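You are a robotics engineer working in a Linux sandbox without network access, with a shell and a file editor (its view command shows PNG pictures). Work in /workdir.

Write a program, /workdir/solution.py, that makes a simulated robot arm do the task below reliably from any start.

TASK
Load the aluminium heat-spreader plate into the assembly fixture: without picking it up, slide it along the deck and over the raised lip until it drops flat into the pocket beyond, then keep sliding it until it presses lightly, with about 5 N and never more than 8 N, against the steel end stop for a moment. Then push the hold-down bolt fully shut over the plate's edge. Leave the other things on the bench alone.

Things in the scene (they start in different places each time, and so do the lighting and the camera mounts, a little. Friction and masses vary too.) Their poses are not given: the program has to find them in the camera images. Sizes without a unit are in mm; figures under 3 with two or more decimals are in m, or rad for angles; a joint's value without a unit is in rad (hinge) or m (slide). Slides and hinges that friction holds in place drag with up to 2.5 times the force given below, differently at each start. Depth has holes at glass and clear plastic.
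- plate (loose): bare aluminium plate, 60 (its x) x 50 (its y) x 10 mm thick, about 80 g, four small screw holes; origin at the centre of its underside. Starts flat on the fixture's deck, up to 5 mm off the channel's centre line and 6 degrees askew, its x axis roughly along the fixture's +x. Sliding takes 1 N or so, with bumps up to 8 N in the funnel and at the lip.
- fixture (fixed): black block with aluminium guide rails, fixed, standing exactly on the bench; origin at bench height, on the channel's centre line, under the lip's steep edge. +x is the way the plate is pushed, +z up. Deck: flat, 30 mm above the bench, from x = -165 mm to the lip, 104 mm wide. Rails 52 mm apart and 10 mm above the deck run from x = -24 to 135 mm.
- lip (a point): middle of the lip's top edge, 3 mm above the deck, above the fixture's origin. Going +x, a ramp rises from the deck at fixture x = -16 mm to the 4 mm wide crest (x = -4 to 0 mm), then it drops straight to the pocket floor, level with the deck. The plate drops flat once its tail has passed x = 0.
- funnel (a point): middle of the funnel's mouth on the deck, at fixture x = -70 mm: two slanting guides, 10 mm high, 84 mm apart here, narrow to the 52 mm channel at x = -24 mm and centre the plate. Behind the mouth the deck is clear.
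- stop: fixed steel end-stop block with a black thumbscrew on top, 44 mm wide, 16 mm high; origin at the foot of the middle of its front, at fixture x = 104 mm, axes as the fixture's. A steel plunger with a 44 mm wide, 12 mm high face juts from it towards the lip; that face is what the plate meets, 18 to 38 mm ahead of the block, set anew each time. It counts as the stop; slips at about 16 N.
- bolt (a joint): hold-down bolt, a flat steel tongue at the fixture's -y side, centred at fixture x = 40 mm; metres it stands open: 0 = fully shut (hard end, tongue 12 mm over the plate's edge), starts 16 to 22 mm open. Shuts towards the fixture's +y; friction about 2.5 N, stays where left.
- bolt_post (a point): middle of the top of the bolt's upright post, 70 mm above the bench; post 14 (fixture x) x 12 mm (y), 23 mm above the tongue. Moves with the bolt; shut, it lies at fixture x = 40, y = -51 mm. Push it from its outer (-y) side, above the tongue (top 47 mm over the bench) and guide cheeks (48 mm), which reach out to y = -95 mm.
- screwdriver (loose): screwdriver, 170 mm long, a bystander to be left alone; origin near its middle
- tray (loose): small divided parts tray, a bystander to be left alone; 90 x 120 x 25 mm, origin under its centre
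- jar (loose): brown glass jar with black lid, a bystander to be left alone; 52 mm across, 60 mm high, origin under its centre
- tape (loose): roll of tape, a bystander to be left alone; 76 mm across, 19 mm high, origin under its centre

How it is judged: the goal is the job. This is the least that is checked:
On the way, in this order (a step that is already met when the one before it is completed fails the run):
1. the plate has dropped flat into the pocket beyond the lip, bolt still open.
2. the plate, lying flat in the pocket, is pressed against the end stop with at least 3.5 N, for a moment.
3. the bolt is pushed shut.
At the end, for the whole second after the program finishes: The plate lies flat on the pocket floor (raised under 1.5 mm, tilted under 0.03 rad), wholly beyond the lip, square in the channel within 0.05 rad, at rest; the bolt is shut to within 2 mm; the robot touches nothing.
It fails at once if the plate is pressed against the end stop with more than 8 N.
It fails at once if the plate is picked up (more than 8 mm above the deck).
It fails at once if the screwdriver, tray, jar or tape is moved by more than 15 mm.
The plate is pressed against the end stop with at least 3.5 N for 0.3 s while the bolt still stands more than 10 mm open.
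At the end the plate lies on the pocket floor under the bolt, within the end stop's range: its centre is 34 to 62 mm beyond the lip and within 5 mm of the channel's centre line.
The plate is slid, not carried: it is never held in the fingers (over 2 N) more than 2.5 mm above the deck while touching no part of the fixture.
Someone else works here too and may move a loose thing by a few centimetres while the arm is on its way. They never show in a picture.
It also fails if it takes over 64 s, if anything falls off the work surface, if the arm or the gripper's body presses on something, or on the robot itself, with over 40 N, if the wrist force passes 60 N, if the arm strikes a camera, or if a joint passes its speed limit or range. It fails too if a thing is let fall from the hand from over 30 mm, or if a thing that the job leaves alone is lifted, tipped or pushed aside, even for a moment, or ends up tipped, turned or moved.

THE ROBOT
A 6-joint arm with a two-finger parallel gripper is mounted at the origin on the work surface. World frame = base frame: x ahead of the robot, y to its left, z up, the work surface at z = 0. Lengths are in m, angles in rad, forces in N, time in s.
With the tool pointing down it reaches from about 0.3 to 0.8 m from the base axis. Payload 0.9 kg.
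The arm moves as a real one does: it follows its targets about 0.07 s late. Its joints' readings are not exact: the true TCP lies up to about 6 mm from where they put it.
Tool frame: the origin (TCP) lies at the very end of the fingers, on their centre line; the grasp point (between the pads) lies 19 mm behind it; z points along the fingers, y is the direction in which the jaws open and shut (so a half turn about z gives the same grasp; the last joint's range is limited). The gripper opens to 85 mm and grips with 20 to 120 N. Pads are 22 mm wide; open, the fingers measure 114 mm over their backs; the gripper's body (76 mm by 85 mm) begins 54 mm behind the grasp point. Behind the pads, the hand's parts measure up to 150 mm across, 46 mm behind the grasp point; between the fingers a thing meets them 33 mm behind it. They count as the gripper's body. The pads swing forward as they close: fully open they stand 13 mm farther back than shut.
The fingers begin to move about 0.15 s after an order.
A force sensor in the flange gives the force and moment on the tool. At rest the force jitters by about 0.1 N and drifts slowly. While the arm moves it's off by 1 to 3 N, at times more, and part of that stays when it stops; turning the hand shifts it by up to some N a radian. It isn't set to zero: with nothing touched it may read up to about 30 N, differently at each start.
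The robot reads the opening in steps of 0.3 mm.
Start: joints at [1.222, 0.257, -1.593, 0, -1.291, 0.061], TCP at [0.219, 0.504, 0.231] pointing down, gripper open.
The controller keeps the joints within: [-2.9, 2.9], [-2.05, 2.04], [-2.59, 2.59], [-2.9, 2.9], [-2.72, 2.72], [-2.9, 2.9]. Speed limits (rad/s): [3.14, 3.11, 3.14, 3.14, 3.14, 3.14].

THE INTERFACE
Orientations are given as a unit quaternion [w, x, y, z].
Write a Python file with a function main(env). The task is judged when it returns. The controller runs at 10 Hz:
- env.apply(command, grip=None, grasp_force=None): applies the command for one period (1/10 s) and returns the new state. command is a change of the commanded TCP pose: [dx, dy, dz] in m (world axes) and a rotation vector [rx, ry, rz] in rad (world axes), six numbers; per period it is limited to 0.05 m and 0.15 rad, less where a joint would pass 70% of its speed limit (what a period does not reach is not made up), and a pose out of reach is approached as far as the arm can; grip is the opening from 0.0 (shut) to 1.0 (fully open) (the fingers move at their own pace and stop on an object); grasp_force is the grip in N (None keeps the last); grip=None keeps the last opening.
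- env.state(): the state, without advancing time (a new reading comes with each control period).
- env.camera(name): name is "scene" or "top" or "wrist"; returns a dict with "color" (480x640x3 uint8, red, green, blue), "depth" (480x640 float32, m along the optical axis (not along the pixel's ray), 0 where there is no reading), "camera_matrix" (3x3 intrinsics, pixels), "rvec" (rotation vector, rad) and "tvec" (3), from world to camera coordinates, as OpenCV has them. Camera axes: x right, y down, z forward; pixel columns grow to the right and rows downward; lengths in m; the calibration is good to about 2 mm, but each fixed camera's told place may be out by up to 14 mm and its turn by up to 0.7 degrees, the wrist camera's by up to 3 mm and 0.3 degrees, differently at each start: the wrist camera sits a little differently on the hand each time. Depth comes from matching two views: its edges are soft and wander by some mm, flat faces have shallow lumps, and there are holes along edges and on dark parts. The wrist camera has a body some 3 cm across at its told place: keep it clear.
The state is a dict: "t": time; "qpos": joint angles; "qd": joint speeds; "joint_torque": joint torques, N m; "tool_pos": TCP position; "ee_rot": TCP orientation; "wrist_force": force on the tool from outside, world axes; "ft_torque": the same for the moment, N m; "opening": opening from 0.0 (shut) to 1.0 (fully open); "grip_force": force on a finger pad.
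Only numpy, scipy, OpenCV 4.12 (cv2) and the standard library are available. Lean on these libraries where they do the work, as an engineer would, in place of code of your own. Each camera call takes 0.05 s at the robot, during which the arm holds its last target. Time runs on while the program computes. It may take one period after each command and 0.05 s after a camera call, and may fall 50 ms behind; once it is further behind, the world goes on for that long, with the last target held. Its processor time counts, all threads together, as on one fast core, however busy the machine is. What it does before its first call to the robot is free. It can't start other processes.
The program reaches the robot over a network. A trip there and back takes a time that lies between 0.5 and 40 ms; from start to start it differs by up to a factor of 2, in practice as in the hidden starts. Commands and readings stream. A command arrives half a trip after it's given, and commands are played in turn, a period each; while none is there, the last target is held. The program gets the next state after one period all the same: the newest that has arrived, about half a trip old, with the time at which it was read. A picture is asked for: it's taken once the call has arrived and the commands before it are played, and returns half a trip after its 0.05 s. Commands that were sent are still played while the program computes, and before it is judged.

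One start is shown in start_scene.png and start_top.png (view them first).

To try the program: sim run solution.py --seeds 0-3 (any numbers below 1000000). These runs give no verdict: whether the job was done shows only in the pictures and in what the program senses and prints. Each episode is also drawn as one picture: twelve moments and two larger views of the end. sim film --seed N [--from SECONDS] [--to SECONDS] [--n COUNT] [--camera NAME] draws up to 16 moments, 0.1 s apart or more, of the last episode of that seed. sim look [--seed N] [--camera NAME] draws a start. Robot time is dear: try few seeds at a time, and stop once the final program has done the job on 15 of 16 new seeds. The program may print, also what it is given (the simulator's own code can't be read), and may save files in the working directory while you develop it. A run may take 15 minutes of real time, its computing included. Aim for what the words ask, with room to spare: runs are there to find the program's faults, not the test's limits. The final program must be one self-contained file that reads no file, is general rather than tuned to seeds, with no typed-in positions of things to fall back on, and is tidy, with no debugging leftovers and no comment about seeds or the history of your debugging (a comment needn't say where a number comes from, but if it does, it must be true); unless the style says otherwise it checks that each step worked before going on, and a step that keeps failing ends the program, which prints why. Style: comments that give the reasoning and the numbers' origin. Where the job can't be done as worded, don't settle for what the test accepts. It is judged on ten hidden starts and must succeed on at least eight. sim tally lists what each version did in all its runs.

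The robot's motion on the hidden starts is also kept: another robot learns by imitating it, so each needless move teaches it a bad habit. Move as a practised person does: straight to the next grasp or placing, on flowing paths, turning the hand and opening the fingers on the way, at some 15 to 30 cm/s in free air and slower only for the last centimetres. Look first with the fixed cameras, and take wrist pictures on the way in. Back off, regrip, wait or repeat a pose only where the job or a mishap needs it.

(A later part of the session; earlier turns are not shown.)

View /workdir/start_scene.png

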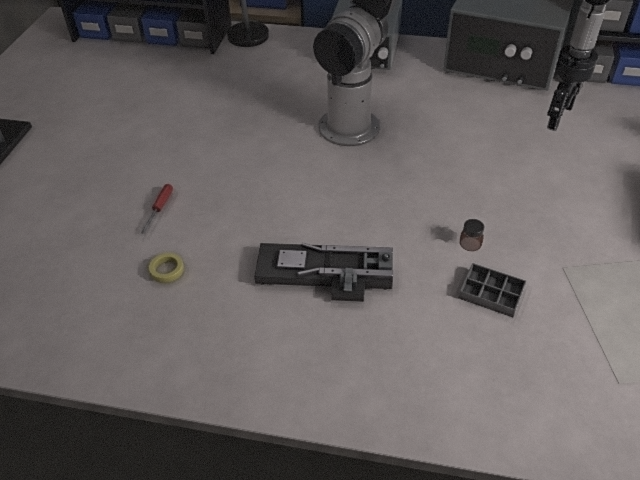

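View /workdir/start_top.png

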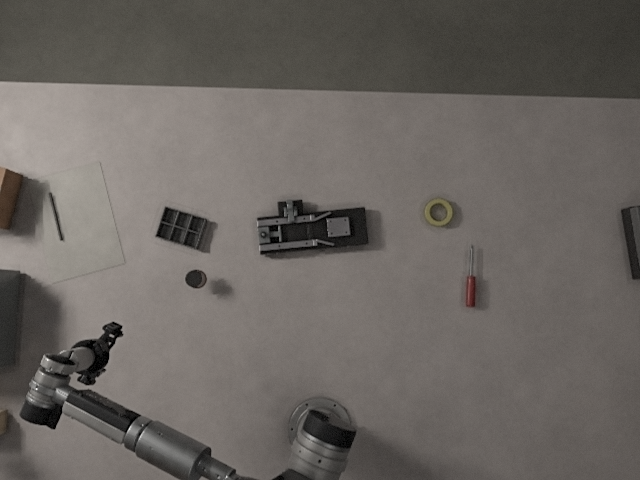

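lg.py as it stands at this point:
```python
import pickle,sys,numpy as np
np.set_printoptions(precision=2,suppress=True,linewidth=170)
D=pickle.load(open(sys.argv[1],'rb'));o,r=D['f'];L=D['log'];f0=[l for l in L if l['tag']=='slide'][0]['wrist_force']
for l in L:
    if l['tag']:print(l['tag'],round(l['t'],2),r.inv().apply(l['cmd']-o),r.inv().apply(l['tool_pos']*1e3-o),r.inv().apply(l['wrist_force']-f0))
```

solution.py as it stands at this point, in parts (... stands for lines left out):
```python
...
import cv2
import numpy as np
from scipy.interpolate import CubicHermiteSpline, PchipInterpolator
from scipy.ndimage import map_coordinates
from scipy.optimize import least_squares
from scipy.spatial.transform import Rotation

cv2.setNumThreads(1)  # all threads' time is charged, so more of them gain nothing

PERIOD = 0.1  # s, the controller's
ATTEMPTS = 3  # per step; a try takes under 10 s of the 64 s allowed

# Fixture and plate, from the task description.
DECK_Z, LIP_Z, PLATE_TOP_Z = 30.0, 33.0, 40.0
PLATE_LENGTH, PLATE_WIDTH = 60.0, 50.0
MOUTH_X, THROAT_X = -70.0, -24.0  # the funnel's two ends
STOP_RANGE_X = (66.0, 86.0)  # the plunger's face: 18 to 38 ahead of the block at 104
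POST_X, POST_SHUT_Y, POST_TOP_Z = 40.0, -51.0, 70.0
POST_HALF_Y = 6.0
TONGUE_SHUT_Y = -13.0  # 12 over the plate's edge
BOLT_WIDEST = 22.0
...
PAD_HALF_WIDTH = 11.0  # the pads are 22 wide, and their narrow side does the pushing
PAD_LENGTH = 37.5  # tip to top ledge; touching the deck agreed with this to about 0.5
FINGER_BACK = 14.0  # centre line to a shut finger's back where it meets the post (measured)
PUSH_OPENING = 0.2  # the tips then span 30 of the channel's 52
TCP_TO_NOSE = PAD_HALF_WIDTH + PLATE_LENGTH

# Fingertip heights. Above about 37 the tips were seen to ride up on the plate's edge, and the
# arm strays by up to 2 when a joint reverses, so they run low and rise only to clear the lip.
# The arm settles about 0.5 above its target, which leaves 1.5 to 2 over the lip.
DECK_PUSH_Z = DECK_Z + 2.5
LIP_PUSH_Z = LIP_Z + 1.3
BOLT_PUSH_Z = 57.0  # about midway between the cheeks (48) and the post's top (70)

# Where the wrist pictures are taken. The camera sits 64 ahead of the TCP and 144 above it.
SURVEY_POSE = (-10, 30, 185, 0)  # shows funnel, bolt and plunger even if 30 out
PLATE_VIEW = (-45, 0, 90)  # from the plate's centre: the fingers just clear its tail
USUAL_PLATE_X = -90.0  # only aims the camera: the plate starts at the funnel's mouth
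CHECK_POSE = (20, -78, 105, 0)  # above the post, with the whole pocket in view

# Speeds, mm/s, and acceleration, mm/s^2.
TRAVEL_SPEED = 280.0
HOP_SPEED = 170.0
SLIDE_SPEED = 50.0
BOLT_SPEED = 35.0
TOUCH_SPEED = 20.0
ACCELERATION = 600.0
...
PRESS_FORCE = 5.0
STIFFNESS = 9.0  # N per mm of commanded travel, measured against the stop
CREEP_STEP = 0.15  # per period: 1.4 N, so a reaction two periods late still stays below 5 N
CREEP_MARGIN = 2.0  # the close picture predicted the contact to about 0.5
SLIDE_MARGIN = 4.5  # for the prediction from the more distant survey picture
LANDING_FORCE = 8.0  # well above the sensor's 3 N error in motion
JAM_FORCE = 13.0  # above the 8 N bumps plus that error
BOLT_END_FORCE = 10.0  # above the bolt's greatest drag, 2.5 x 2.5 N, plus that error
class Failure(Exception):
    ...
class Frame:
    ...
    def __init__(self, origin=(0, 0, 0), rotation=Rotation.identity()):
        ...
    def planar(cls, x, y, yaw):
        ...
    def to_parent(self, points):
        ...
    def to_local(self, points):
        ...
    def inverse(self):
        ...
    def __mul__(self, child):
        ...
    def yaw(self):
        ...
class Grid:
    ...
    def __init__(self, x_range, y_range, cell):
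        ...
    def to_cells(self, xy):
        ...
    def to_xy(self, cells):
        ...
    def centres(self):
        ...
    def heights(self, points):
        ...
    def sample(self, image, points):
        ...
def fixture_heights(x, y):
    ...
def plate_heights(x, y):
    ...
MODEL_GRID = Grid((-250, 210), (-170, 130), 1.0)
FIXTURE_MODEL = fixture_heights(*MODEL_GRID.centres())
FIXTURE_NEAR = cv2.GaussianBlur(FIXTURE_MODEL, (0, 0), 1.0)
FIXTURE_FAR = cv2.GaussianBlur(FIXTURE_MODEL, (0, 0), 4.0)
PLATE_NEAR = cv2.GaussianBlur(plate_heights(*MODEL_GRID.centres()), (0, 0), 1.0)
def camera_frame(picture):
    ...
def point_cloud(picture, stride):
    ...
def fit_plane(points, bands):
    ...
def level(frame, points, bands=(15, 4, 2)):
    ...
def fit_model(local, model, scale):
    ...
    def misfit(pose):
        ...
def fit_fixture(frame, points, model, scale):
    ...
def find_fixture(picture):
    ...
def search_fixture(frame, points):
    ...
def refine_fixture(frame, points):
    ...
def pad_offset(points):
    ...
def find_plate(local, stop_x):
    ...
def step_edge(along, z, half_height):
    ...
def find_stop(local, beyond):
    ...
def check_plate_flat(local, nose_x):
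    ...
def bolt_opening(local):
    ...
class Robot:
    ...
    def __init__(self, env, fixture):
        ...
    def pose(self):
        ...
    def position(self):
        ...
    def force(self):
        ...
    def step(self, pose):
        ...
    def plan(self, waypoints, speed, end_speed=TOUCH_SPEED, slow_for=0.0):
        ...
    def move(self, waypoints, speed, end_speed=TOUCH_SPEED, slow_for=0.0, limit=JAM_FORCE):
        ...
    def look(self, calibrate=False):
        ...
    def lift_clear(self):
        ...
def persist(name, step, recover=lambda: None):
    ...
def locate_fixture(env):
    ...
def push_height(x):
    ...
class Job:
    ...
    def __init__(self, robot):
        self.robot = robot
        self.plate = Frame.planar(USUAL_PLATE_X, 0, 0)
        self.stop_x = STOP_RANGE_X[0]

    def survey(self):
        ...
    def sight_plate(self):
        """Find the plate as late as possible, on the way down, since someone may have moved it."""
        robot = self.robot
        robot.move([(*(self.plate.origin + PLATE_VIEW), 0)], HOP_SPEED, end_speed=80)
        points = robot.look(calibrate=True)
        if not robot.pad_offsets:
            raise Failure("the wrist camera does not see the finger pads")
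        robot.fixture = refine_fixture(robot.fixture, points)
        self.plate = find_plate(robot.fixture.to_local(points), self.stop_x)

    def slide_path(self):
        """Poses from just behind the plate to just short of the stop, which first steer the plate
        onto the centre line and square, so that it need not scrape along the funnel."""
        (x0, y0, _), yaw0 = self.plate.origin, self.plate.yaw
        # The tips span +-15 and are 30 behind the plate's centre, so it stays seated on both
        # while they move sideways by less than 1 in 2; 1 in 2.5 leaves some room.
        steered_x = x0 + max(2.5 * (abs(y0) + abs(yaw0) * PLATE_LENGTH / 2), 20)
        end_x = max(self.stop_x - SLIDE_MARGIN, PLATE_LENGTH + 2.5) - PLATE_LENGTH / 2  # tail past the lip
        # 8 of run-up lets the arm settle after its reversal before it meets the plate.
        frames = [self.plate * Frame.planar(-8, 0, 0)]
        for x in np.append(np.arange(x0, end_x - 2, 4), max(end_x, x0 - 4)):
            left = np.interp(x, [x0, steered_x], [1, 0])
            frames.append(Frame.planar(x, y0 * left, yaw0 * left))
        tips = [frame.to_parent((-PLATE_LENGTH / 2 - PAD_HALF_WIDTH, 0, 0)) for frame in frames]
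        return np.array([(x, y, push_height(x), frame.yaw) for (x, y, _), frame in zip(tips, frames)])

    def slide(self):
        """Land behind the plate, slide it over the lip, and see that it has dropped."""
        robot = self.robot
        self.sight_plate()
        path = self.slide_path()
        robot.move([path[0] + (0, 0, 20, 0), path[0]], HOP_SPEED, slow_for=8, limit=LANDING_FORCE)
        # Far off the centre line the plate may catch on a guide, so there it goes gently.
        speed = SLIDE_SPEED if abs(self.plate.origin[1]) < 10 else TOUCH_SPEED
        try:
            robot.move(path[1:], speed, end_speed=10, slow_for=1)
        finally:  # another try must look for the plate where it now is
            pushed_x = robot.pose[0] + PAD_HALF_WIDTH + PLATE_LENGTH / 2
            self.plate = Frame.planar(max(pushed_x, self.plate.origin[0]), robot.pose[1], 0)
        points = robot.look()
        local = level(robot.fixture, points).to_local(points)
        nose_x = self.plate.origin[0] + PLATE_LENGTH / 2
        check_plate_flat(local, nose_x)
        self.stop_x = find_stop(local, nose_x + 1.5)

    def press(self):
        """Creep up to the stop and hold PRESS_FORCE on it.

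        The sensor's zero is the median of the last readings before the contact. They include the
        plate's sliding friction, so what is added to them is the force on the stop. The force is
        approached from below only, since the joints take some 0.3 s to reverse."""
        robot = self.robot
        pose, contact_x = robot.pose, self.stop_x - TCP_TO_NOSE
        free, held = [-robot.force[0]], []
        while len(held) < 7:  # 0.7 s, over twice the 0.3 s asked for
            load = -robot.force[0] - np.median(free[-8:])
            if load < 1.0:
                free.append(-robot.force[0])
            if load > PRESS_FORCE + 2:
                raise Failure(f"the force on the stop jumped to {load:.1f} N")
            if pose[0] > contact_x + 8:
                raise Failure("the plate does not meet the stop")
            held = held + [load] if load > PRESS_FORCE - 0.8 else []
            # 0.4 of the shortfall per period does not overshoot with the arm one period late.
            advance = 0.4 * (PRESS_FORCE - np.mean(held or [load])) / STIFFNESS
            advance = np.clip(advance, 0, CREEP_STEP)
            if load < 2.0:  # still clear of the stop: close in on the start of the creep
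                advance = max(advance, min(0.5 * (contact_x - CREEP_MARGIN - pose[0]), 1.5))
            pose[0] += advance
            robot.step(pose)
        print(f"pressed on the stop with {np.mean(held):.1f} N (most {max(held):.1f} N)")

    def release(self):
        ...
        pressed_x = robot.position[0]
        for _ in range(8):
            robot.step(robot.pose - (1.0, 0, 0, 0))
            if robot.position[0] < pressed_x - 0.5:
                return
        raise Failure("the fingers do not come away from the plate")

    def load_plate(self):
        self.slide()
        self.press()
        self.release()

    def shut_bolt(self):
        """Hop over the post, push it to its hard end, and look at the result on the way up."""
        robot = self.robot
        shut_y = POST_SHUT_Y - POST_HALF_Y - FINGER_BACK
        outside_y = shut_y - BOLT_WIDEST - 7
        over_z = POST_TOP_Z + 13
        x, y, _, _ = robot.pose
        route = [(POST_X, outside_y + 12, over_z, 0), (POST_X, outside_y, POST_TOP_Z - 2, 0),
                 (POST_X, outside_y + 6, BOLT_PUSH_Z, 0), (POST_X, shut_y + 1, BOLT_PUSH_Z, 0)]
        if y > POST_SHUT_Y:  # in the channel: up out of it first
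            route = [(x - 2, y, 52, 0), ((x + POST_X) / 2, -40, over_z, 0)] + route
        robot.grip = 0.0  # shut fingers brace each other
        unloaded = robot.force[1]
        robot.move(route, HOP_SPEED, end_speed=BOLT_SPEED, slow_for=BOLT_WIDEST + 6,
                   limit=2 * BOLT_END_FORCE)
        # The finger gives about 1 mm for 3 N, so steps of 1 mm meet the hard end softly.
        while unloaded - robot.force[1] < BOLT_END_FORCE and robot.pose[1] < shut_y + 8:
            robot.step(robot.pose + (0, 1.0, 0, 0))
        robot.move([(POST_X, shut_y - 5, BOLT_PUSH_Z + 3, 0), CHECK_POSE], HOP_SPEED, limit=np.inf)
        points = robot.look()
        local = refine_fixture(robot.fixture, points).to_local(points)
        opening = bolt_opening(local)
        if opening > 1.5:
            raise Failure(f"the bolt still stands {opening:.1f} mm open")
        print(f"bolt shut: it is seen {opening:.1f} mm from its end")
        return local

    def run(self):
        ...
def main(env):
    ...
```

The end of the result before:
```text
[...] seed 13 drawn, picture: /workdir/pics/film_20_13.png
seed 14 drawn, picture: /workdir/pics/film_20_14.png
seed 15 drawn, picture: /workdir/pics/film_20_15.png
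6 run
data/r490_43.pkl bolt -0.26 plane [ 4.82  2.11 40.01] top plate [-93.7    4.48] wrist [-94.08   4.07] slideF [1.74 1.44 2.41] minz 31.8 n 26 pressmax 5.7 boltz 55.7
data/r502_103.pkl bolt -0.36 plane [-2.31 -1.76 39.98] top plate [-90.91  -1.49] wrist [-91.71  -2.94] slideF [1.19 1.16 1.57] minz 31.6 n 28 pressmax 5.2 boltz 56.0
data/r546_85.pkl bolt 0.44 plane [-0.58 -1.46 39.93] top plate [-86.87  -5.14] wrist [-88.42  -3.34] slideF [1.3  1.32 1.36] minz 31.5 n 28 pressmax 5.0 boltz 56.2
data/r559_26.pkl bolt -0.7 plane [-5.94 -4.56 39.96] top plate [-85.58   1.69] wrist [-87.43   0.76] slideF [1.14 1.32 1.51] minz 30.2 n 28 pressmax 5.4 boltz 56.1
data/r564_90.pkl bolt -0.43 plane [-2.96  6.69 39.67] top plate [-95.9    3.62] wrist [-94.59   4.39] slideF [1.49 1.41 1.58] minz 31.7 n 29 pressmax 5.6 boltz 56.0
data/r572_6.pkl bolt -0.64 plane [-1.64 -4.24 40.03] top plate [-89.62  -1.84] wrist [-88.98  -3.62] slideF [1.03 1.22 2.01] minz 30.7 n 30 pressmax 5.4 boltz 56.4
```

```bash
cd /workdir; python lg.py data/r546_85.pkl | tail -18;python lg.py data/r559_26.pkl | tail -16; python lg.py data/r559_26.pkl | grep slide | head -14; python - <<'E'
s=open('solution.py').read()
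def rep(a,b):
    global s
    assert s.count(a)==1,a
    s=s.replace(a,b)
rep("DECK_PUSH_Z = DECK_Z + 2.5","DECK_PUSH_Z = DECK_Z + 3.2")
rep("arm strays by up to 2 when a joint reverses, so they run low and rise only to clear the lip.","arm strays by 2 to 3 when a joint reverses, so they run low and rise only to clear the lip.")
a=s.index("        # The finger gives about");b=s.index("        robot.move([(POST_X, shut_y - 5")
s=s[:a]+'''        # The arm gives about 1 mm for 3 N, so steps of 1 mm meet the hard end softly. There the
        # force is up and the hand has stopped following, which the bolt's drag alone does not do.
        while robot.pose[1] < shut_y + 7:
            before = robot.position[1]
            robot.step(robot.pose + (0, 1.0, 0, 0))
            if unloaded - robot.force[1] > BOLT_END_FORCE and robot.position[1] - before < 0.4:
                break
'''+s[b:]
rep('''        if opening > 1.5:
''','''        if opening > 1.2:  # 2 is allowed, and the reading is good to about 0.8
''')
open('solution.py','w').write(s)
E
cat > dist_tail.py <<'E'

_dev=main
def main(env):
    rb=Robot(env,locate_fixture(env));j=Job(rb);j.survey();j.sight_plate();x,y,_=j.plate.origin
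    case={485:0,503:1,570:2}[min((485,503,570),key=lambda v:abs(v-rb.fixture.origin[0]))]
    if case<2:
        rb.move([(x,y,55,0),(x,y,41,0)],100,slow_for=5)
        for _ in range(3):rb.step(rb.pose)
        f0=rb.force[2]
        while rb.force[2]-f0<3:rb.step(rb.pose-(0,0,.2,0))
        z=rb.pose[2];X,Y,A=[(-118,19,0.),(-112,-14,.25)][case]
        rb.move([(X+6,y,z,0),(X,Y,z,A)],25,limit=99)
        for _ in range(3):rb.step(rb.pose)
    else:
        global check_plate_flat,bolt_opening
        o1,o2,n=check_plate_flat,bolt_opening,[0,0]
        def check_plate_flat(*a):
            n[0]+=1
            if n[0]==1:raise Failure('injected')
            return o1(*a)
        def bolt_opening(*a):
            n[1]+=1
            return 3. if n[1]==1 else o2(*a)
    p=rb.pose;rb.move([(p[0],p[1],120,p[3]),(100,100,220,0)],200,limit=99)
    for _ in range(5):rb.step(rb.pose)
    print('--- case',case);_R.clear();_dev(env)
E
cat solution.py dev_tail.py dist_tail.py > dist.py; rm data/r*; sim run dist.py --seeds 2-4
```

```text
shut_bolt 11.26 [ 40.   -97.38  60.12] [ 39.7  -98.93  66.97] [ 0.2  -0.15  0.24]
shut_bolt 11.36 [ 40.   -95.    57.33] [ 39.11 -97.91  61.29] [-0.76 -0.36 -0.42]
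shut_bolt 11.46 [ 40.   -91.49  57.  ] [ 38.23 -94.72  57.26] [-1.08 -0.59 -0.34]
shut_bolt 11.56 [ 40.  -87.9  57. ] [ 38.41 -91.63  56.18] [-5.17 -6.16 -1.96]
shut_bolt 11.66 [ 40.   -84.32  57.  ] [ 38.36 -88.25  56.26] [-4.02 -6.21 -3.91]
shut_bolt 11.76 [ 40.   -80.74  57.  ] [ 38.39 -84.61  56.27] [-3.68 -6.94 -3.79]
shut_bolt 11.86 [ 40.   -77.16  57.  ] [ 38.4  -81.01  56.26] [-3.68 -6.28 -4.35]
shut_bolt 11.96 [ 40.   -73.58  57.  ] [ 38.43 -77.42  56.26] [-3.86 -5.79 -4.4 ]
shut_bolt 12.06 [ 40. -70.  57.] [ 38.44 -73.82  56.23] [-3.39 -5.95 -4.5 ]
shut_bolt 12.16 [ 40. -69.  57.] [ 38.43 -70.94  56.31] [-3.79 -5.75 -6.03]
shut_bolt 12.26 [ 40. -68.  57.] [ 38.53 -70.52  56.33] [-4.71 -9.12 -5.61]
shut_bolt 12.36 [ 40. -67.  57.] [ 38.5  -70.47  56.4 ] [ -4.43 -11.25  -6.7 ]
shut_bolt 12.46 [ 40.   -70.77  57.78] [ 38.55 -70.45  56.49] [ -4.77 -10.21  -9.19]
shut_bolt 12.56 [ 39.5  -76.64  63.59] [ 39.58 -71.36  60.3 ] [-0.42  0.56 -0.08]
shut_bolt 12.66 [ 34.08 -77.65  77.51] [ 38.89 -74.92  67.55] [ 0.84 -0.32 -1.32]
shut_bolt 12.76 [ 27.09 -77.94  91.48] [ 32.19 -75.51  79.71] [ 0.84  0.03 -1.74]
shut_bolt 12.86 [ 22.24 -78.   100.76] [ 25.75 -77.27  94.81] [ 0.22  0.07 -0.75]
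shut_bolt 12.96 [ 20. -78. 105.] [ 21.67 -78.31 103.97] [-0.49 -0.35 -0.53]
shut_bolt 11.76 [ 40.   -91.49  57.  ] [ 39.22 -93.97  57.43] [-1.13  0.02 -1.2 ]
shut_bolt 11.86 [ 40.   -87.91  57.  ] [ 39.73 -90.27  56.09] [-1.34 -4.17 -3.39]
shut_bolt 11.96 [ 40.   -84.33  57.  ] [ 39.95 -87.82  56.99] [-2.1  -5.33 -5.98]
shut_bolt 12.06 [ 40.   -80.74  57.  ] [ 40.3  -84.07  57.46] [-3.32 -4.83 -5.05]
shut_bolt 12.16 [ 40.   -77.16  57.  ] [ 40.61 -80.68  57.71] [-3.5  -4.53 -4.  ]
shut_bolt 12.26 [ 40.   -73.58  57.  ] [ 40.93 -77.29  57.85] [-3.92 -5.06 -3.52]
shut_bolt 12.36 [ 40. -70.  57.] [ 41.29 -73.86  58.  ] [-4.6  -4.86 -2.41]
shut_bolt 12.46 [ 40. -69.  57.] [ 41.57 -71.22  58.36] [-2.49 -4.64 -2.29]
shut_bolt 12.56 [ 40. -68.  57.] [ 41.62 -70.72  58.41] [-2.87 -7.05 -2.37]
shut_bolt 12.66 [ 40. -67.  57.] [ 41.6  -70.62  58.5 ] [-3.34 -9.33 -3.3 ]
shut_bolt 12.76 [ 40.   -70.77  57.78] [ 41.62 -70.7   58.66] [-1.78 -6.69 -3.64]
shut_bolt 12.86 [ 39.5  -76.64  63.59] [ 41.57 -71.43  61.77] [-0.25 -0.55 -1.77]
shut_bolt 12.96 [ 34.08 -77.65  77.51] [ 39.94 -76.13  69.09] [-0.27 -0.24 -1.73]
shut_bolt 13.06 [ 27.09 -77.94  91.48] [ 33.81 -76.54  80.22] [ 0.34  0.72 -3.18]
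shut_bolt 13.16 [ 22.24 -78.   100.76] [ 26.23 -77.75  94.24] [-0.41 -0.88 -0.68]
shut_bolt 13.26 [ 20. -78. 105.] [ 21.4  -78.35 103.18] [-0.89  0.09 -0.95]
slide 3.61 [-139.39   -1.11   76.16] [-136.96   -0.68   85.1 ] [0. 0. 0.]
slide 3.71 [-136.96   -1.1    59.13] [-139.65   -3.82   72.69] [-0.69 -0.23 -1.23]
slide 3.81 [-136.4    -1.05   46.79] [-139.08   -2.69   56.33] [-1.19 -1.13 -1.73]
slide 3.91 [-136.4    -1.05   40.79] [-138.     -1.09   44.8 ] [-0.38  0.5  -1.75]
slide 4.01 [-136.4    -1.05   38.68] [-137.4    -1.1    40.27] [-1.23  0.05 -0.84]
slide 4.11 [-136.4    -1.05   36.62] [-137.07   -1.66   39.  ] [-0.4   0.31 -0.84]
slide 4.21 [-136.4    -1.05   34.56] [-136.71   -1.81   37.24] [-1.12  0.17 -0.53]
slide 4.31 [-136.4    -1.05   32.5 ] [-136.43   -1.61   34.86] [-1.1   0.03 -0.84]
slide 4.41 [-132.05   -0.89   32.5 ] [-134.82   -1.12   32.75] [-1.15  0.07 -1.68]
slide 4.51 [-127.    -0.7   32.5] [-129.65    0.09   30.2 ] [-0.98 -0.03 -0.54]
slide 4.61 [-121.95   -0.51   32.5 ] [-124.48    0.07   30.42] [-1.7   0.66 -1.5 ]
slide 4.71 [-116.9    -0.32   32.5 ] [-119.12    0.03   31.27] [-1.39  0.23 -2.06]
slide 4.81 [-111.85   -0.13   32.5 ] [-114.18   -0.17   32.15] [-0.57 -0.01 -2.04]
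slide 4.91 [-106.8    0.    32.5] [-109.3    -0.16   32.63] [-0.97  0.21 -1.7 ]
seed 2: ran (28.92 s)
  peaks (forces smoothed over 0.04 s; joint_speed as a share of its limit): {'wrist_N': 21.93, 'joint_speed': 0.25}
  printed:
       survey t 2.3 fix [503.8  18.7   4.1] 71.02 plate [-90.   0.] 0.0 stop 71.17
       sight_plate t 3.35 fix [503.8  17.6   4. ] 70.93 plate [-87.6   2.2] -5.0 stop 71.17
    --- case 1
       survey t 11.01 fix [503.8  18.8   4.1] 71.04 plate [-90.   0.] 0.0 stop 70.31
       sight_plate t 12.06 fix [503.6  17.4   3.9] 71.17 plate [-112.2  -12.5] 8.7 stop 70.31
       slide t 21.01 fix [503.6  17.4   3.9] 71.17 plate [35.8 -0. ] 0.0 stop 71.96
    pressed on the stop with 5.2 N (most 5.5 N)
       press t 24.16 fix [503.6  17.4   3.9] 71.17 plate [35.8 -0. ] 0.0 stop 71.96
    bolt shut: it is seen -0.6 mm from its end
       shut_bolt t 27.56 fix [503.6  17.4   3.9] 71.17 plate [35.8 -0. ] 0.0 stop 71.96
    done: the plate lies flat under the shut bolt
    data/r503_17.pkl [[-2.8, 0.6, -0.6], [-2.7, 0.7, -0.6]]
seed 3: ran (28.51 s)
  peaks (forces smoothed over 0.04 s; joint_speed as a share of its limit): {'wrist_N': 18.99, 'joint_speed': 0.28}
  printed:
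       survey t 2.4 fix [485.1  10.5   2.8] 93.74 plate [-90.   0.] 0.0 stop 80.59
       sight_plate t 3.35 fix [485.2  10.3   3.1] 93.74 plate [-95.2  -0.5] -3.5 stop 80.59
    --- case 0
       survey t 10.71 fix [484.8  10.5   2.8] 93.57 plate [-90.   0.] 0.0 stop 80.51
       sight_plate t 11.66 fix [485.4   9.9   3.1] 93.5 plate [-118.2   16.2] -3.8 stop 80.51
       slide t 21.41 fix [485.4   9.9   3.1] 93.5 plate [46.  0.] 0.0 stop 81.25
    pressed on the stop with 5.1 N (most 5.4 N)
       press t 24.06 fix [485.4   9.9   3.1] 93.5 plate [46.  0.] 0.0 stop 81.25
    bolt shut: it is seen -0.3 mm from its end
       shut_bolt t 27.16 fix [485.4   9.9   3.1] 93.5 plate [46.  0.] 0.0 stop 81.25
    done: the plate lies flat under the shut bolt
    data/r485_9.pkl [[-0.7, 0.5, -1.4], [-0.8, 0.2, -1.4]]
seed 4: ran (23.87 s)
  peaks (forces smoothed over 0.04 s; joint_speed as a share of its limit): {'wrist_N': 13.05, 'joint_speed': 0.19}
  printed:
       survey t 2.3 fix [570.9  46.3   3.5] 70.76 plate [-90.   0.] 0.0 stop 83.7
       sight_plate t 3.35 fix [570.7  45.8   3.5] 71.02 plate [-87.5  -1.2] -3.8 stop 83.7
    --- case 2
       survey t 6.51 fix [570.9  46.8   3.5] 70.72 plate [-90.   0.] 0.0 stop 83.34
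       sight_plate t 7.56 fix [570.7  45.9   3.5] 70.94 plate [-87.7  -1.2] -3.4 stop 83.34
       slide t 11.41 fix [570.7  45.9   3.5] 70.94 plate [48.8  0. ] 0.0 stop 83.34
    loading the plate, try 1: injected
       sight_plate t 12.56 fix [571.2  46.    3.5] 70.98 plate [48.9 -0.5] 0.4 stop 83.34
       slide t 13.81 fix [571.2  46.    3.5] 70.98 plate [48.9 -0.8] 0.0 stop 83.75
    pressed on the stop with 4.7 N (most 4.9 N)
       press t 16.97 fix [571.2  46.    3.5] 70.98 plate [48.9 -0.8] 0.0 stop 83.75
       shut_bolt t 20.27 fix [571.2  46.    3.5] 70.98 plate [48.9 -0.8] 0.0 stop 83.75
    shutting the bolt, try 1: the bolt still stands 3.0 mm open
    bolt shut: it is seen -0.3 mm from its end
       shut_bolt t 22.52 fix [571.2  46.    3.5] 70.98 plate [48.9 -0.8] 0.0 stop 83.75
    done: the plate lies flat under the shut bolt
    data/r571_45.pkl [[-0.2, 0.6, 1.3], [-0.2, 0.5, 1.3], [-0.3, 0.3, 1.3]]
seed 2 drawn, picture: /workdir/pics/film_23_2.png
seed 3 drawn, picture: /workdir/pics/film_23_3.png
seed 4 drawn, picture: /workdir/pics/film_23_4.png
3 run
```

```bash
cd /workdir; python - <<'E'
s=open('solution.py').read()
def rep(a,b):
    global s
    assert s.count(a)==1,a
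    s=s.replace(a,b)
rep('''PLATE_VIEW = (-45, 0, 90)  # from the plate's centre: the fingers just clear its tail
USUAL_PLATE_X = -90.0  # only aims the camera: the plate starts at the funnel's mouth
''','''DECK_VIEW_POSE = (-135, 0, 90, 0)  # shows the deck from x = -140 to the rails
''')
rep('''        self.plate = Frame.planar(USUAL_PLATE_X, 0, 0)
        self.stop_x = STOP_RANGE_X[0]
''','''        self.view_pose = DECK_VIEW_POSE
        self.stop_x = None
''')
rep("robot.move([(*(self.plate.origin + PLATE_VIEW), 0)], HOP_SPEED","robot.move([self.view_pose], HOP_SPEED")
rep("self.plate = find_plate(","return find_plate(")
rep("def slide_path(self):","def slide_path(self, plate):")
rep("self.plate.origin, self.plate.yaw","plate.origin, plate.yaw")
rep("[self.plate * Frame","[plate * Frame")
rep('''        self.sight_plate()
        path = self.slide_path()
''','''        plate = self.sight_plate()
        path = self.slide_path(plate)
''')
rep("abs(self.plate.origin[1])","abs(plate.origin[1])")
rep('''        finally:  # another try must look for the plate where it now is
            pushed_x = robot.pose[0] + PAD_HALF_WIDTH + PLATE_LENGTH / 2
            self.plate = Frame.planar(max(pushed_x, self.plate.origin[0]), robot.pose[1], 0)
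''','''        finally:  # another try must look for the plate where it now is
            self.view_pose = (robot.pose[0] - 5, robot.pose[1], *DECK_VIEW_POSE[2:])
''')
rep("nose_x = self.plate.origin[0] + PLATE_LENGTH / 2","nose_x = max(robot.pose[0] + TCP_TO_NOSE, plate.origin[0] + PLATE_LENGTH / 2)")
rep("if pose[0] > contact_x + 8:","if pose[0] + TCP_TO_NOSE > STOP_RANGE_X[1] + 5:")
rep("a try takes under 10 s of the 64 s allowed","a try takes some 10 s of the 64 s allowed")
rep("opening > 1.2:  # 2 is allowed, and the reading is good to about 0.8","opening > 1.1:  # 2 is allowed, and the reading is good to about 0.9")
rep('''        print(f"bolt shut: it is seen {opening:.1f} mm from its end")''','''        print(f"bolt shut: its opening reads {opening:.1f} mm")''')
rep('''        print(f"pressed on the stop with {np.mean(held):.1f} N (most {max(held):.1f} N)")''','''        print(f"pressed on the stop at x = {pose[0] + TCP_TO_NOSE:.0f} mm "
              f"with {np.mean(held):.1f} N (at most {max(held):.1f} N)")''')
rep('''    def load_plate(self):
''','''    def load_plate(self):
        """The steps with the fingers behind the plate; a new try starts from a new picture."""
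''')
rep('''        end_x = max(self.stop_x - SLIDE_MARGIN, PLATE_LENGTH + 2.5) - PLATE_LENGTH / 2  # tail past the lip
''','''        # It ends short of the stop, but in any case with the tail 2.5 past the lip.
        end_x = max(self.stop_x - SLIDE_MARGIN, PLATE_LENGTH + 2.5) - PLATE_LENGTH / 2
''')
open('solution.py','w').write(s)
E
sed -n '/^# -.* the job/,$p' solution.py; sim run solution.py --seeds 100-107
```

```text
# ---------------------------------------------------------------- the job

def persist(name, step, recover=lambda: None):
    """Run `step` until it works, ATTEMPTS times at most."""
    for attempt in range(1, ATTEMPTS + 1):
        try:
            return step()
        except Failure as failure:
            print(f"{name}, try {attempt}: {failure}")
            recover()
    raise Failure(f"{name} failed {ATTEMPTS} times")


def locate_fixture(env):
    """The top camera sees the fixture best; the scene camera stands in for it."""
    cameras = iter(("top", "scene", "top"))
    return persist("finding the fixture", lambda: find_fixture(env.camera(next(cameras))))


def push_height(x):
    """Fingertip height at TCP x. It rises while the plate tips over the crest, and is up before
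    the pads' front reaches the crest at TCP x = -15."""
    return np.interp(x, [-50, -24], [DECK_PUSH_Z, LIP_PUSH_Z])


class Job:
    """The steps of the task, and what has been found out so far."""

    def __init__(self, robot):
        self.robot = robot
        self.view_pose = DECK_VIEW_POSE
        self.stop_x = None

    def survey(self):
        """Fly in over the fixture, and fix it and the plunger in passing."""
        robot = self.robot
        robot.grip = PUSH_OPENING
        robot.move([SURVEY_POSE], TRAVEL_SPEED, end_speed=HOP_SPEED)
        points = robot.look(calibrate=True)
        robot.fixture = refine_fixture(search_fixture(level(robot.fixture, points), points), points)
        stop_x = find_stop(robot.fixture.to_local(points), STOP_RANGE_X[0] - 4)
        self.stop_x = np.clip(stop_x, *STOP_RANGE_X)

    def sight_plate(self):
        """Find the plate as late as possible, on the way down, since someone may have moved it."""
        robot = self.robot
        robot.move([self.view_pose], HOP_SPEED, end_speed=80)
        points = robot.look(calibrate=True)
        if not robot.pad_offsets:
            raise Failure("the wrist camera does not see the finger pads")
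        robot.fixture = refine_fixture(robot.fixture, points)
        return find_plate(robot.fixture.to_local(points), self.stop_x)

    def slide_path(self, plate):
        """Poses from just behind the plate to just short of the stop, which first steer the plate
        onto the centre line and square, so that it need not scrape along the funnel."""
        (x0, y0, _), yaw0 = plate.origin, plate.yaw
        # The tips span +-15 and are 30 behind the plate's centre, so it stays seated on both
        # while they move sideways by less than 1 in 2; 1 in 2.5 leaves some room.
        steered_x = x0 + max(2.5 * (abs(y0) + abs(yaw0) * PLATE_LENGTH / 2), 20)
        # It ends short of the stop, but in any case with the tail 2.5 past the lip.
        end_x = max(self.stop_x - SLIDE_MARGIN, PLATE_LENGTH + 2.5) - PLATE_LENGTH / 2
        # 8 of run-up lets the arm settle after its reversal before it meets the plate.
        frames = [plate * Frame.planar(-8, 0, 0)]
        for x in np.append(np.arange(x0, end_x - 2, 4), max(end_x, x0 - 4)):
            left = np.interp(x, [x0, steered_x], [1, 0])
            frames.append(Frame.planar(x, y0 * left, yaw0 * left))
        tips = [frame.to_parent((-PLATE_LENGTH / 2 - PAD_HALF_WIDTH, 0, 0)) for frame in frames]
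        return np.array([(x, y, push_height(x), frame.yaw) for (x, y, _), frame in zip(tips, frames)])

    def slide(self):
        """Land behind the plate, slide it over the lip, and see that it has dropped."""
        robot = self.robot
        plate = self.sight_plate()
        path = self.slide_path(plate)
        robot.move([path[0] + (0, 0, 20, 0), path[0]], HOP_SPEED, slow_for=8, limit=LANDING_FORCE)
        # Far off the centre line the plate may catch on a guide, so there it goes gently.
        speed = SLIDE_SPEED if abs(plate.origin[1]) < 10 else TOUCH_SPEED
        try:
            robot.move(path[1:], speed, end_speed=10, slow_for=1)
        finally:  # another try must look for the plate where it now is
            self.view_pose = (robot.pose[0] - 5, robot.pose[1], *DECK_VIEW_POSE[2:])
        points = robot.look()
        local = level(robot.fixture, points).to_local(points)
        nose_x = max(robot.pose[0] + TCP_TO_NOSE, plate.origin[0] + PLATE_LENGTH / 2)
        check_plate_flat(local, nose_x)
        self.stop_x = find_stop(local, nose_x + 1.5)

    def press(self):
        """Creep up to the stop and hold PRESS_FORCE on it.

        The sensor's zero is the median of the last readings before the contact. They include the
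        plate's sliding friction, so what is added to them is the force on the stop. The force is
        approached from below only, since the joints take some 0.3 s to reverse."""
        robot = self.robot
        pose, contact_x = robot.pose, self.stop_x - TCP_TO_NOSE
        free, held = [-robot.force[0]], []
        while len(held) < 7:  # 0.7 s, over twice the 0.3 s asked for
            load = -robot.force[0] - np.median(free[-8:])
            if load < 1.0:
                free.append(-robot.force[0])
            if load > PRESS_FORCE + 2:
                raise Failure(f"the force on the stop jumped to {load:.1f} N")
            if pose[0] + TCP_TO_NOSE > STOP_RANGE_X[1] + 5:
                raise Failure("the plate does not meet the stop")
            held = held + [load] if load > PRESS_FORCE - 0.8 else []
            # 0.4 of the shortfall per period does not overshoot with the arm one period late.
            advance = 0.4 * (PRESS_FORCE - np.mean(held or [load])) / STIFFNESS
            advance = np.clip(advance, 0, CREEP_STEP)
            if load < 2.0:  # still clear of the stop: close in on the start of the creep
                advance = max(advance, min(0.5 * (contact_x - CREEP_MARGIN - pose[0]), 1.5))
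            pose[0] += advance
            robot.step(pose)
        print(f"pressed on the stop at x = {pose[0] + TCP_TO_NOSE:.0f} mm "
              f"with {np.mean(held):.1f} N (at most {max(held):.1f} N)")

    def release(self):
        """Ease off before rising: the pads' friction would lift the plate's tail."""
        robot = self.robot
        pressed_x = robot.position[0]
        for _ in range(8):
            robot.step(robot.pose - (1.0, 0, 0, 0))
            if robot.position[0] < pressed_x - 0.5:
                return
        raise Failure("the fingers do not come away from the plate")

    def load_plate(self):
        """The steps with the fingers behind the plate; a new try starts from a new picture."""
        self.slide()
        self.press()
        self.release()

    def shut_bolt(self):
        """Hop over the post, push it to its hard end, and look at the result on the way up."""
        robot = self.robot
        shut_y = POST_SHUT_Y - POST_HALF_Y - FINGER_BACK
        outside_y = shut_y - BOLT_WIDEST - 7
        over_z = POST_TOP_Z + 13
        x, y, _, _ = robot.pose
        route = [(POST_X, outside_y + 12, over_z, 0), (POST_X, outside_y, POST_TOP_Z - 2, 0),
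                 (POST_X, outside_y + 6, BOLT_PUSH_Z, 0), (POST_X, shut_y + 1, BOLT_PUSH_Z, 0)]
        if y > POST_SHUT_Y:  # in the channel: up out of it first
            route = [(x - 2, y, 52, 0), ((x + POST_X) / 2, -40, over_z, 0)] + route
        robot.grip = 0.0  # shut fingers brace each other
        unloaded = robot.force[1]
        robot.move(route, HOP_SPEED, end_speed=BOLT_SPEED, slow_for=BOLT_WIDEST + 6,
                   limit=2 * BOLT_END_FORCE)
        # The arm gives about 1 mm for 3 N, so steps of 1 mm meet the hard end softly. There the
        # force is up and the hand has stopped following, which the bolt's drag alone does not do.
        while robot.pose[1] < shut_y + 7:
            before = robot.position[1]
            robot.step(robot.pose + (0, 1.0, 0, 0))
            if unloaded - robot.force[1] > BOLT_END_FORCE and robot.position[1] - before < 0.4:
                break
        robot.move([(POST_X, shut_y - 5, BOLT_PUSH_Z + 3, 0), CHECK_POSE], HOP_SPEED, limit=np.inf)
        points = robot.look()
        local = refine_fixture(robot.fixture, points).to_local(points)
        opening = bolt_opening(local)
        if opening > 1.1:  # 2 is allowed, and the reading is good to about 0.9
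            raise Failure(f"the bolt still stands {opening:.1f} mm open")
        print(f"bolt shut: its opening reads {opening:.1f} mm")
        return local

    def run(self):
        persist("the survey", self.survey)
        persist("loading the plate", self.load_plate, self.robot.lift_clear)
        last_view = persist("shutting the bolt", self.shut_bolt, self.robot.lift_clear)
        check_plate_flat(last_view, self.stop_x)


def main(env):
    try:
        Job(Robot(env, locate_fixture(env))).run()
        print("done: the plate lies flat under the shut bolt")
    except Failure as failure:
        print(f"stopped: {failure}")
seed 100: ran (14.61 s)
  peaks (forces smoothed over 0.04 s; joint_speed as a share of its limit): {'wrist_N': 12.9, 'joint_speed': 0.2}
  printed:
    pressed on the stop at x = 81 mm with 4.9 N (at most 5.2 N)
    bolt shut: its opening reads -0.4 mm
    done: the plate lies flat under the shut bolt
seed 101: ran (15.21 s)
  peaks (forces smoothed over 0.04 s; joint_speed as a share of its limit): {'wrist_N': 12.31, 'joint_speed': 0.25}
  printed:
    pressed on the stop at x = 87 mm with 4.9 N (at most 5.2 N)
    bolt shut: its opening reads -0.2 mm
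    done: the plate lies flat under the shut bolt
seed 102: ran (14.71 s)
  peaks (forces smoothed over 0.04 s; joint_speed as a share of its limit): {'wrist_N': 14.64, 'joint_speed': 0.23}
  printed:
    pressed on the stop at x = 86 mm with 5.0 N (at most 5.3 N)
    bolt shut: its opening reads -0.3 mm
    done: the plate lies flat under the shut bolt
seed 103: ran (14.71 s)
  peaks (forces smoothed over 0.04 s; joint_speed as a share of its limit): {'wrist_N': 10.68, 'joint_speed': 0.31}
  printed:
    pressed on the stop at x = 81 mm with 4.9 N (at most 5.1 N)
    bolt shut: its opening reads -0.7 mm
    done: the plate lies flat under the shut bolt
seed 104: ran (14.91 s)
  peaks (forces smoothed over 0.04 s; joint_speed as a share of its limit): {'wrist_N': 13.75, 'joint_speed': 0.2}
  printed:
    pressed on the stop at x = 79 mm with 5.0 N (at most 5.3 N)
    bolt shut: its opening reads -0.8 mm
    done: the plate lies flat under the shut bolt
seed 105: ran (14.81 s)
  peaks (forces smoothed over 0.04 s; joint_speed as a share of its limit): {'wrist_N': 10.23, 'joint_speed': 0.24}
  printed:
    pressed on the stop at x = 79 mm with 4.8 N (at most 5.1 N)
    bolt shut: its opening reads -0.5 mm
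    done: the plate lies flat under the shut bolt
seed 106: ran (15.01 s)
  peaks (forces smoothed over 0.04 s; joint_speed as a share of its limit): {'wrist_N': 12.96, 'joint_speed': 0.24}
  printed:
    pressed on the stop at x = 73 mm with 5.6 N (at most 6.0 N)
    bolt shut: its opening reads -1.1 mm
    done: the plate lies flat under the shut bolt
seed 107: ran (14.11 s)
  peaks (forces smoothed over 0.04 s; joint_speed as a share of its limit): {'wrist_N': 14.55, 'joint_speed': 0.28}
  printed:
    pressed on the stop at x = 69 mm with 5.2 N (at most 5.4 N)
    bolt shut: its opening reads -0.6 mm
    done: the plate lies flat under the shut bolt
seed 100 drawn, picture: /workdir/pics/film_31_100.png
seed 101 drawn, picture: /workdir/pics/film_31_101.png
seed 102 drawn, picture: /workdir/pics/film_31_102.png
seed 103 drawn, picture: /workdir/pics/film_31_103.png
seed 104 drawn, picture: /workdir/pics/film_31_104.png
seed 105 drawn, picture: /workdir/pics/film_31_105.png
seed 106 drawn, picture: /workdir/pics/film_31_106.png
seed 107 drawn, picture: /workdir/pics/film_31_107.png
8 run
```

```bash
cd /workdir; sim run solution.py --seeds 108-115 | grep -v "drawn\|printed"; sim tally; python - <<'E'
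import cv2,glob,numpy as np
ims=[]
for s in range(100,116):
    im=cv2.imread(glob.glob(f'pics/film_*_{s}.png')[0])[675:1025,0:400].copy();cv2.putText(im,str(s),(330,30),0,.8,(0,0,255),2);ims.append(im)
cv2.imwrite('o.png',np.vstack([np.hstack(ims[i:i+4]) for i in range(0,16,4)]))
E
sim film --seed 107 --from 4 --to 10.5 --n 12 --camera wrist
```

View /workdir/o.png

```text
seed 108: ran (14.96 s, 0.05 s of it while the program computed)
  peaks (forces smoothed over 0.04 s; joint_speed as a share of its limit): {'wrist_N': 14.94, 'joint_speed': 0.23}
    pressed on the stop at x = 75 mm with 5.0 N (at most 5.2 N)
    bolt shut: its opening reads -0.8 mm
    done: the plate lies flat under the shut bolt
seed 109: ran (14.56 s, 0.05 s of it while the program computed)
  peaks (forces smoothed over 0.04 s; joint_speed as a share of its limit): {'wrist_N': 12.51, 'joint_speed': 0.23}
    pressed on the stop at x = 77 mm with 5.1 N (at most 5.5 N)
    bolt shut: its opening reads -0.0 mm
    done: the plate lies flat under the shut bolt
seed 110: ran (14.76 s, 0.05 s of it while the program computed)
  peaks (forces smoothed over 0.04 s; joint_speed as a share of its limit): {'wrist_N': 10.79, 'joint_speed': 0.25}
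    pressed on the stop at x = 69 mm with 4.9 N (at most 5.2 N)
    bolt shut: its opening reads -0.8 mm
    done: the plate lies flat under the shut bolt
seed 111: ran (14.51 s)
  peaks (forces smoothed over 0.04 s; joint_speed as a share of its limit): {'wrist_N': 12.79, 'joint_speed': 0.28}
    pressed on the stop at x = 71 mm with 5.0 N (at most 5.3 N)
    bolt shut: its opening reads -0.9 mm
    done: the plate lies flat under the shut bolt
seed 112: ran (14.42 s)
  peaks (forces smoothed over 0.04 s; joint_speed as a share of its limit): {'wrist_N': 15.31, 'joint_speed': 0.2}
    pressed on the stop at x = 73 mm with 4.9 N (at most 5.1 N)
    bolt shut: its opening reads -0.6 mm
    done: the plate lies flat under the shut bolt
seed 113: ran (14.31 s)
  peaks (forces smoothed over 0.04 s; joint_speed as a share of its limit): {'wrist_N': 12.03, 'joint_speed': 0.27}
    pressed on the stop at x = 67 mm with 5.1 N (at most 5.4 N)
    bolt shut: its opening reads -0.9 mm
    done: the plate lies flat under the shut bolt
seed 114: ran (14.47 s, 0.05 s of it while the program computed)
  peaks (forces smoothed over 0.04 s; joint_speed as a share of its limit): {'wrist_N': 12.42, 'joint_speed': 0.28}
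    pressed on the stop at x = 84 mm with 5.3 N (at most 5.5 N)
    bolt shut: its opening reads -0.1 mm
    done: the plate lies flat under the shut bolt
seed 115: ran (14.51 s)
  peaks (forces smoothed over 0.04 s; joint_speed as a share of its limit): {'wrist_N': 13.21, 'joint_speed': 0.29}
    pressed on the stop at x = 70 mm with 5.4 N (at most 5.7 N)
    bolt shut: its opening reads -0.7 mm
    done: the plate lies flat under the shut bolt
8 run
version 1, grab.py: 6 runs, on seeds 0-5; peak wrist force 0 N, highest fall 0 mm, largest shift of a thing to be left alone 0 mm
version 2, ex.py: 2 runs, on seeds 0-1; peak wrist force 1 N, highest fall 0 mm, largest shift of a thing to be left alone 0 mm
version 3, ex2.py: 3 runs, on seeds 2-4; peak wrist force 30 N, highest fall 2 mm, largest shift of a thing to be left alone 0 mm
version 4, dev.py: 3 runs, on seeds 2-4; peak wrist force 15 N, highest fall 0 mm, largest shift of a thing to be left alone 0 mm
version 5, dev.py: 6 runs, on seeds 10-15; peak wrist force 15 N, highest fall 0 mm, largest shift of a thing to be left alone 0 mm
version 6, dist.py: 3 runs, on seeds 2-4; peak wrist force 22 N, highest fall 0 mm, largest shift of a thing to be left alone 0 mm
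version 7, solution.py as it stands: 16 runs, on seeds 100-115; peak wrist force 15 N, highest fall 0 mm, largest shift of a thing to be left alone 0 mm
picture: /workdir/pics/part_0_107.png
```

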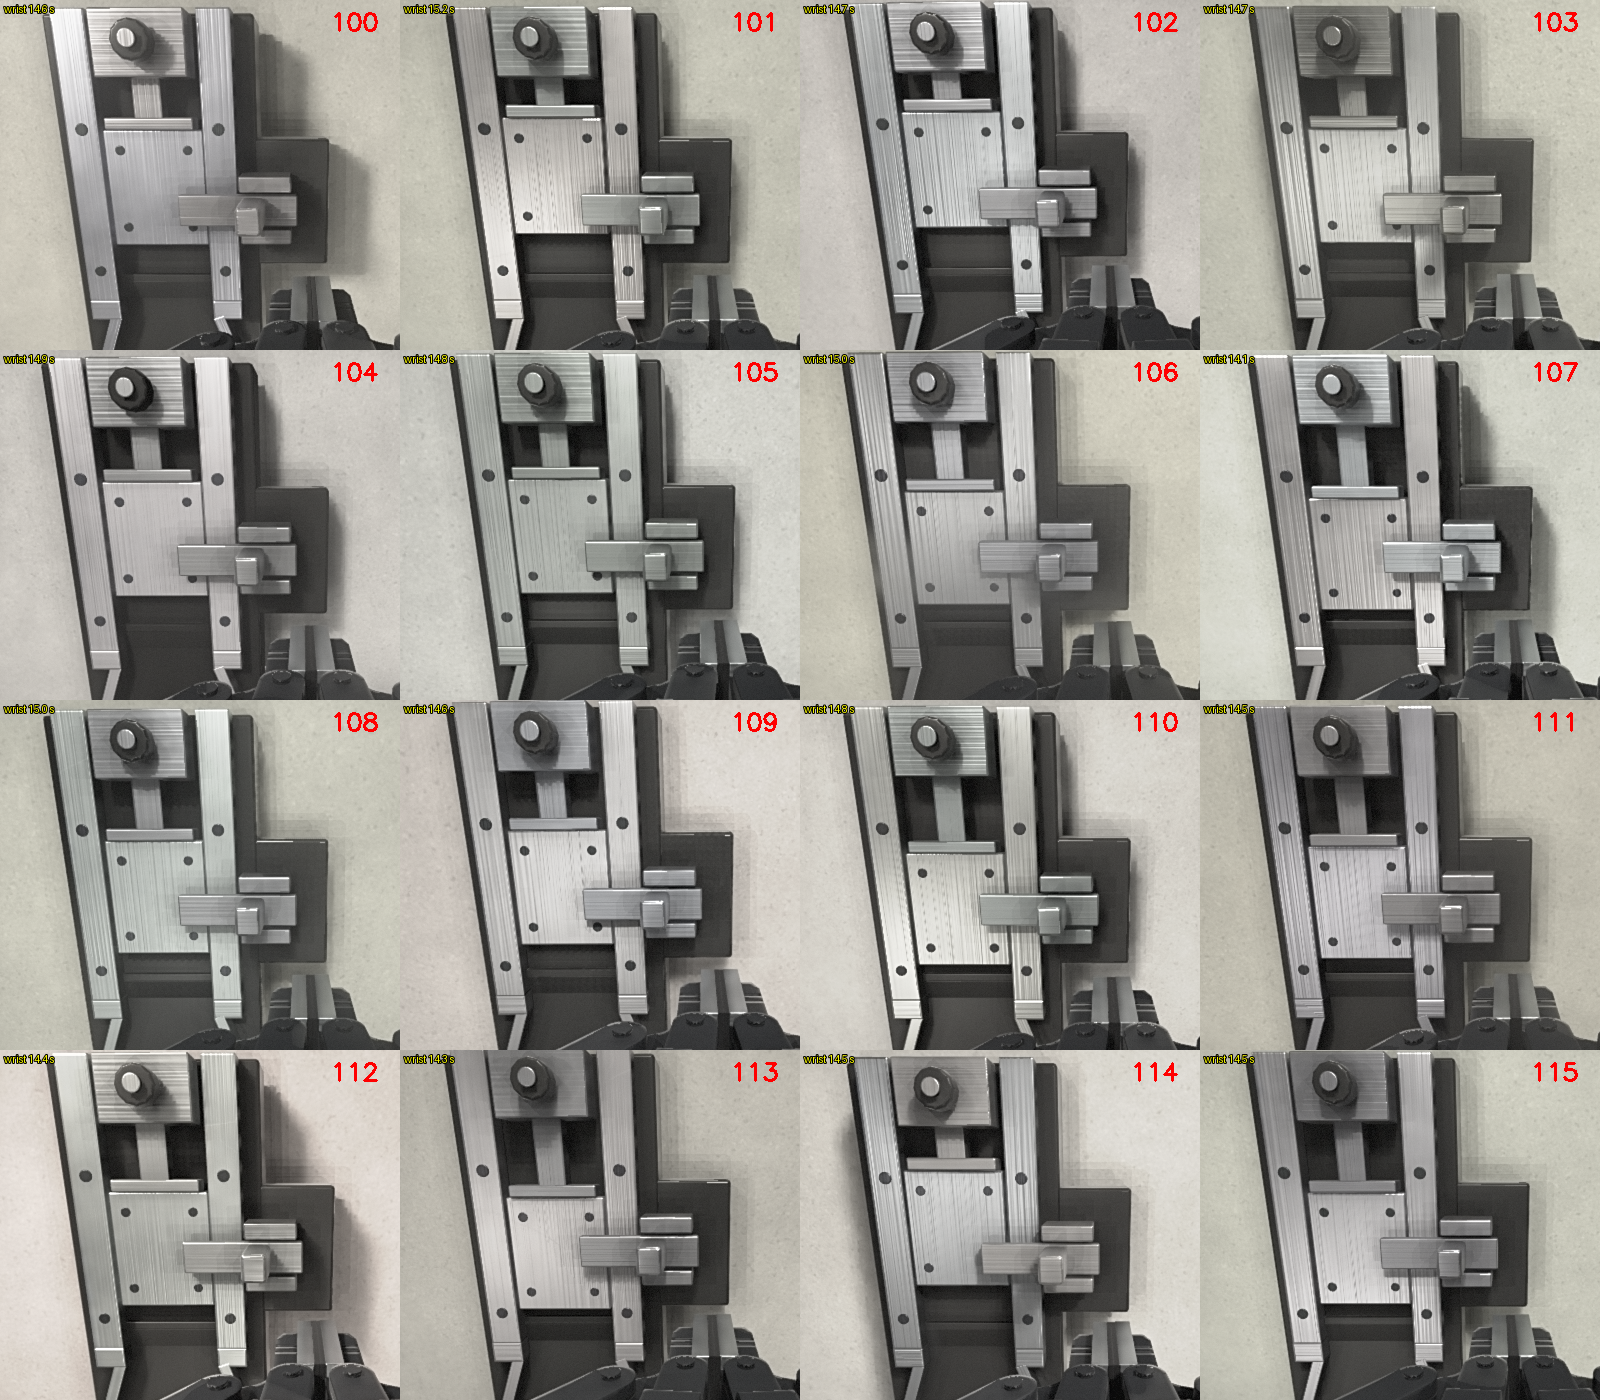

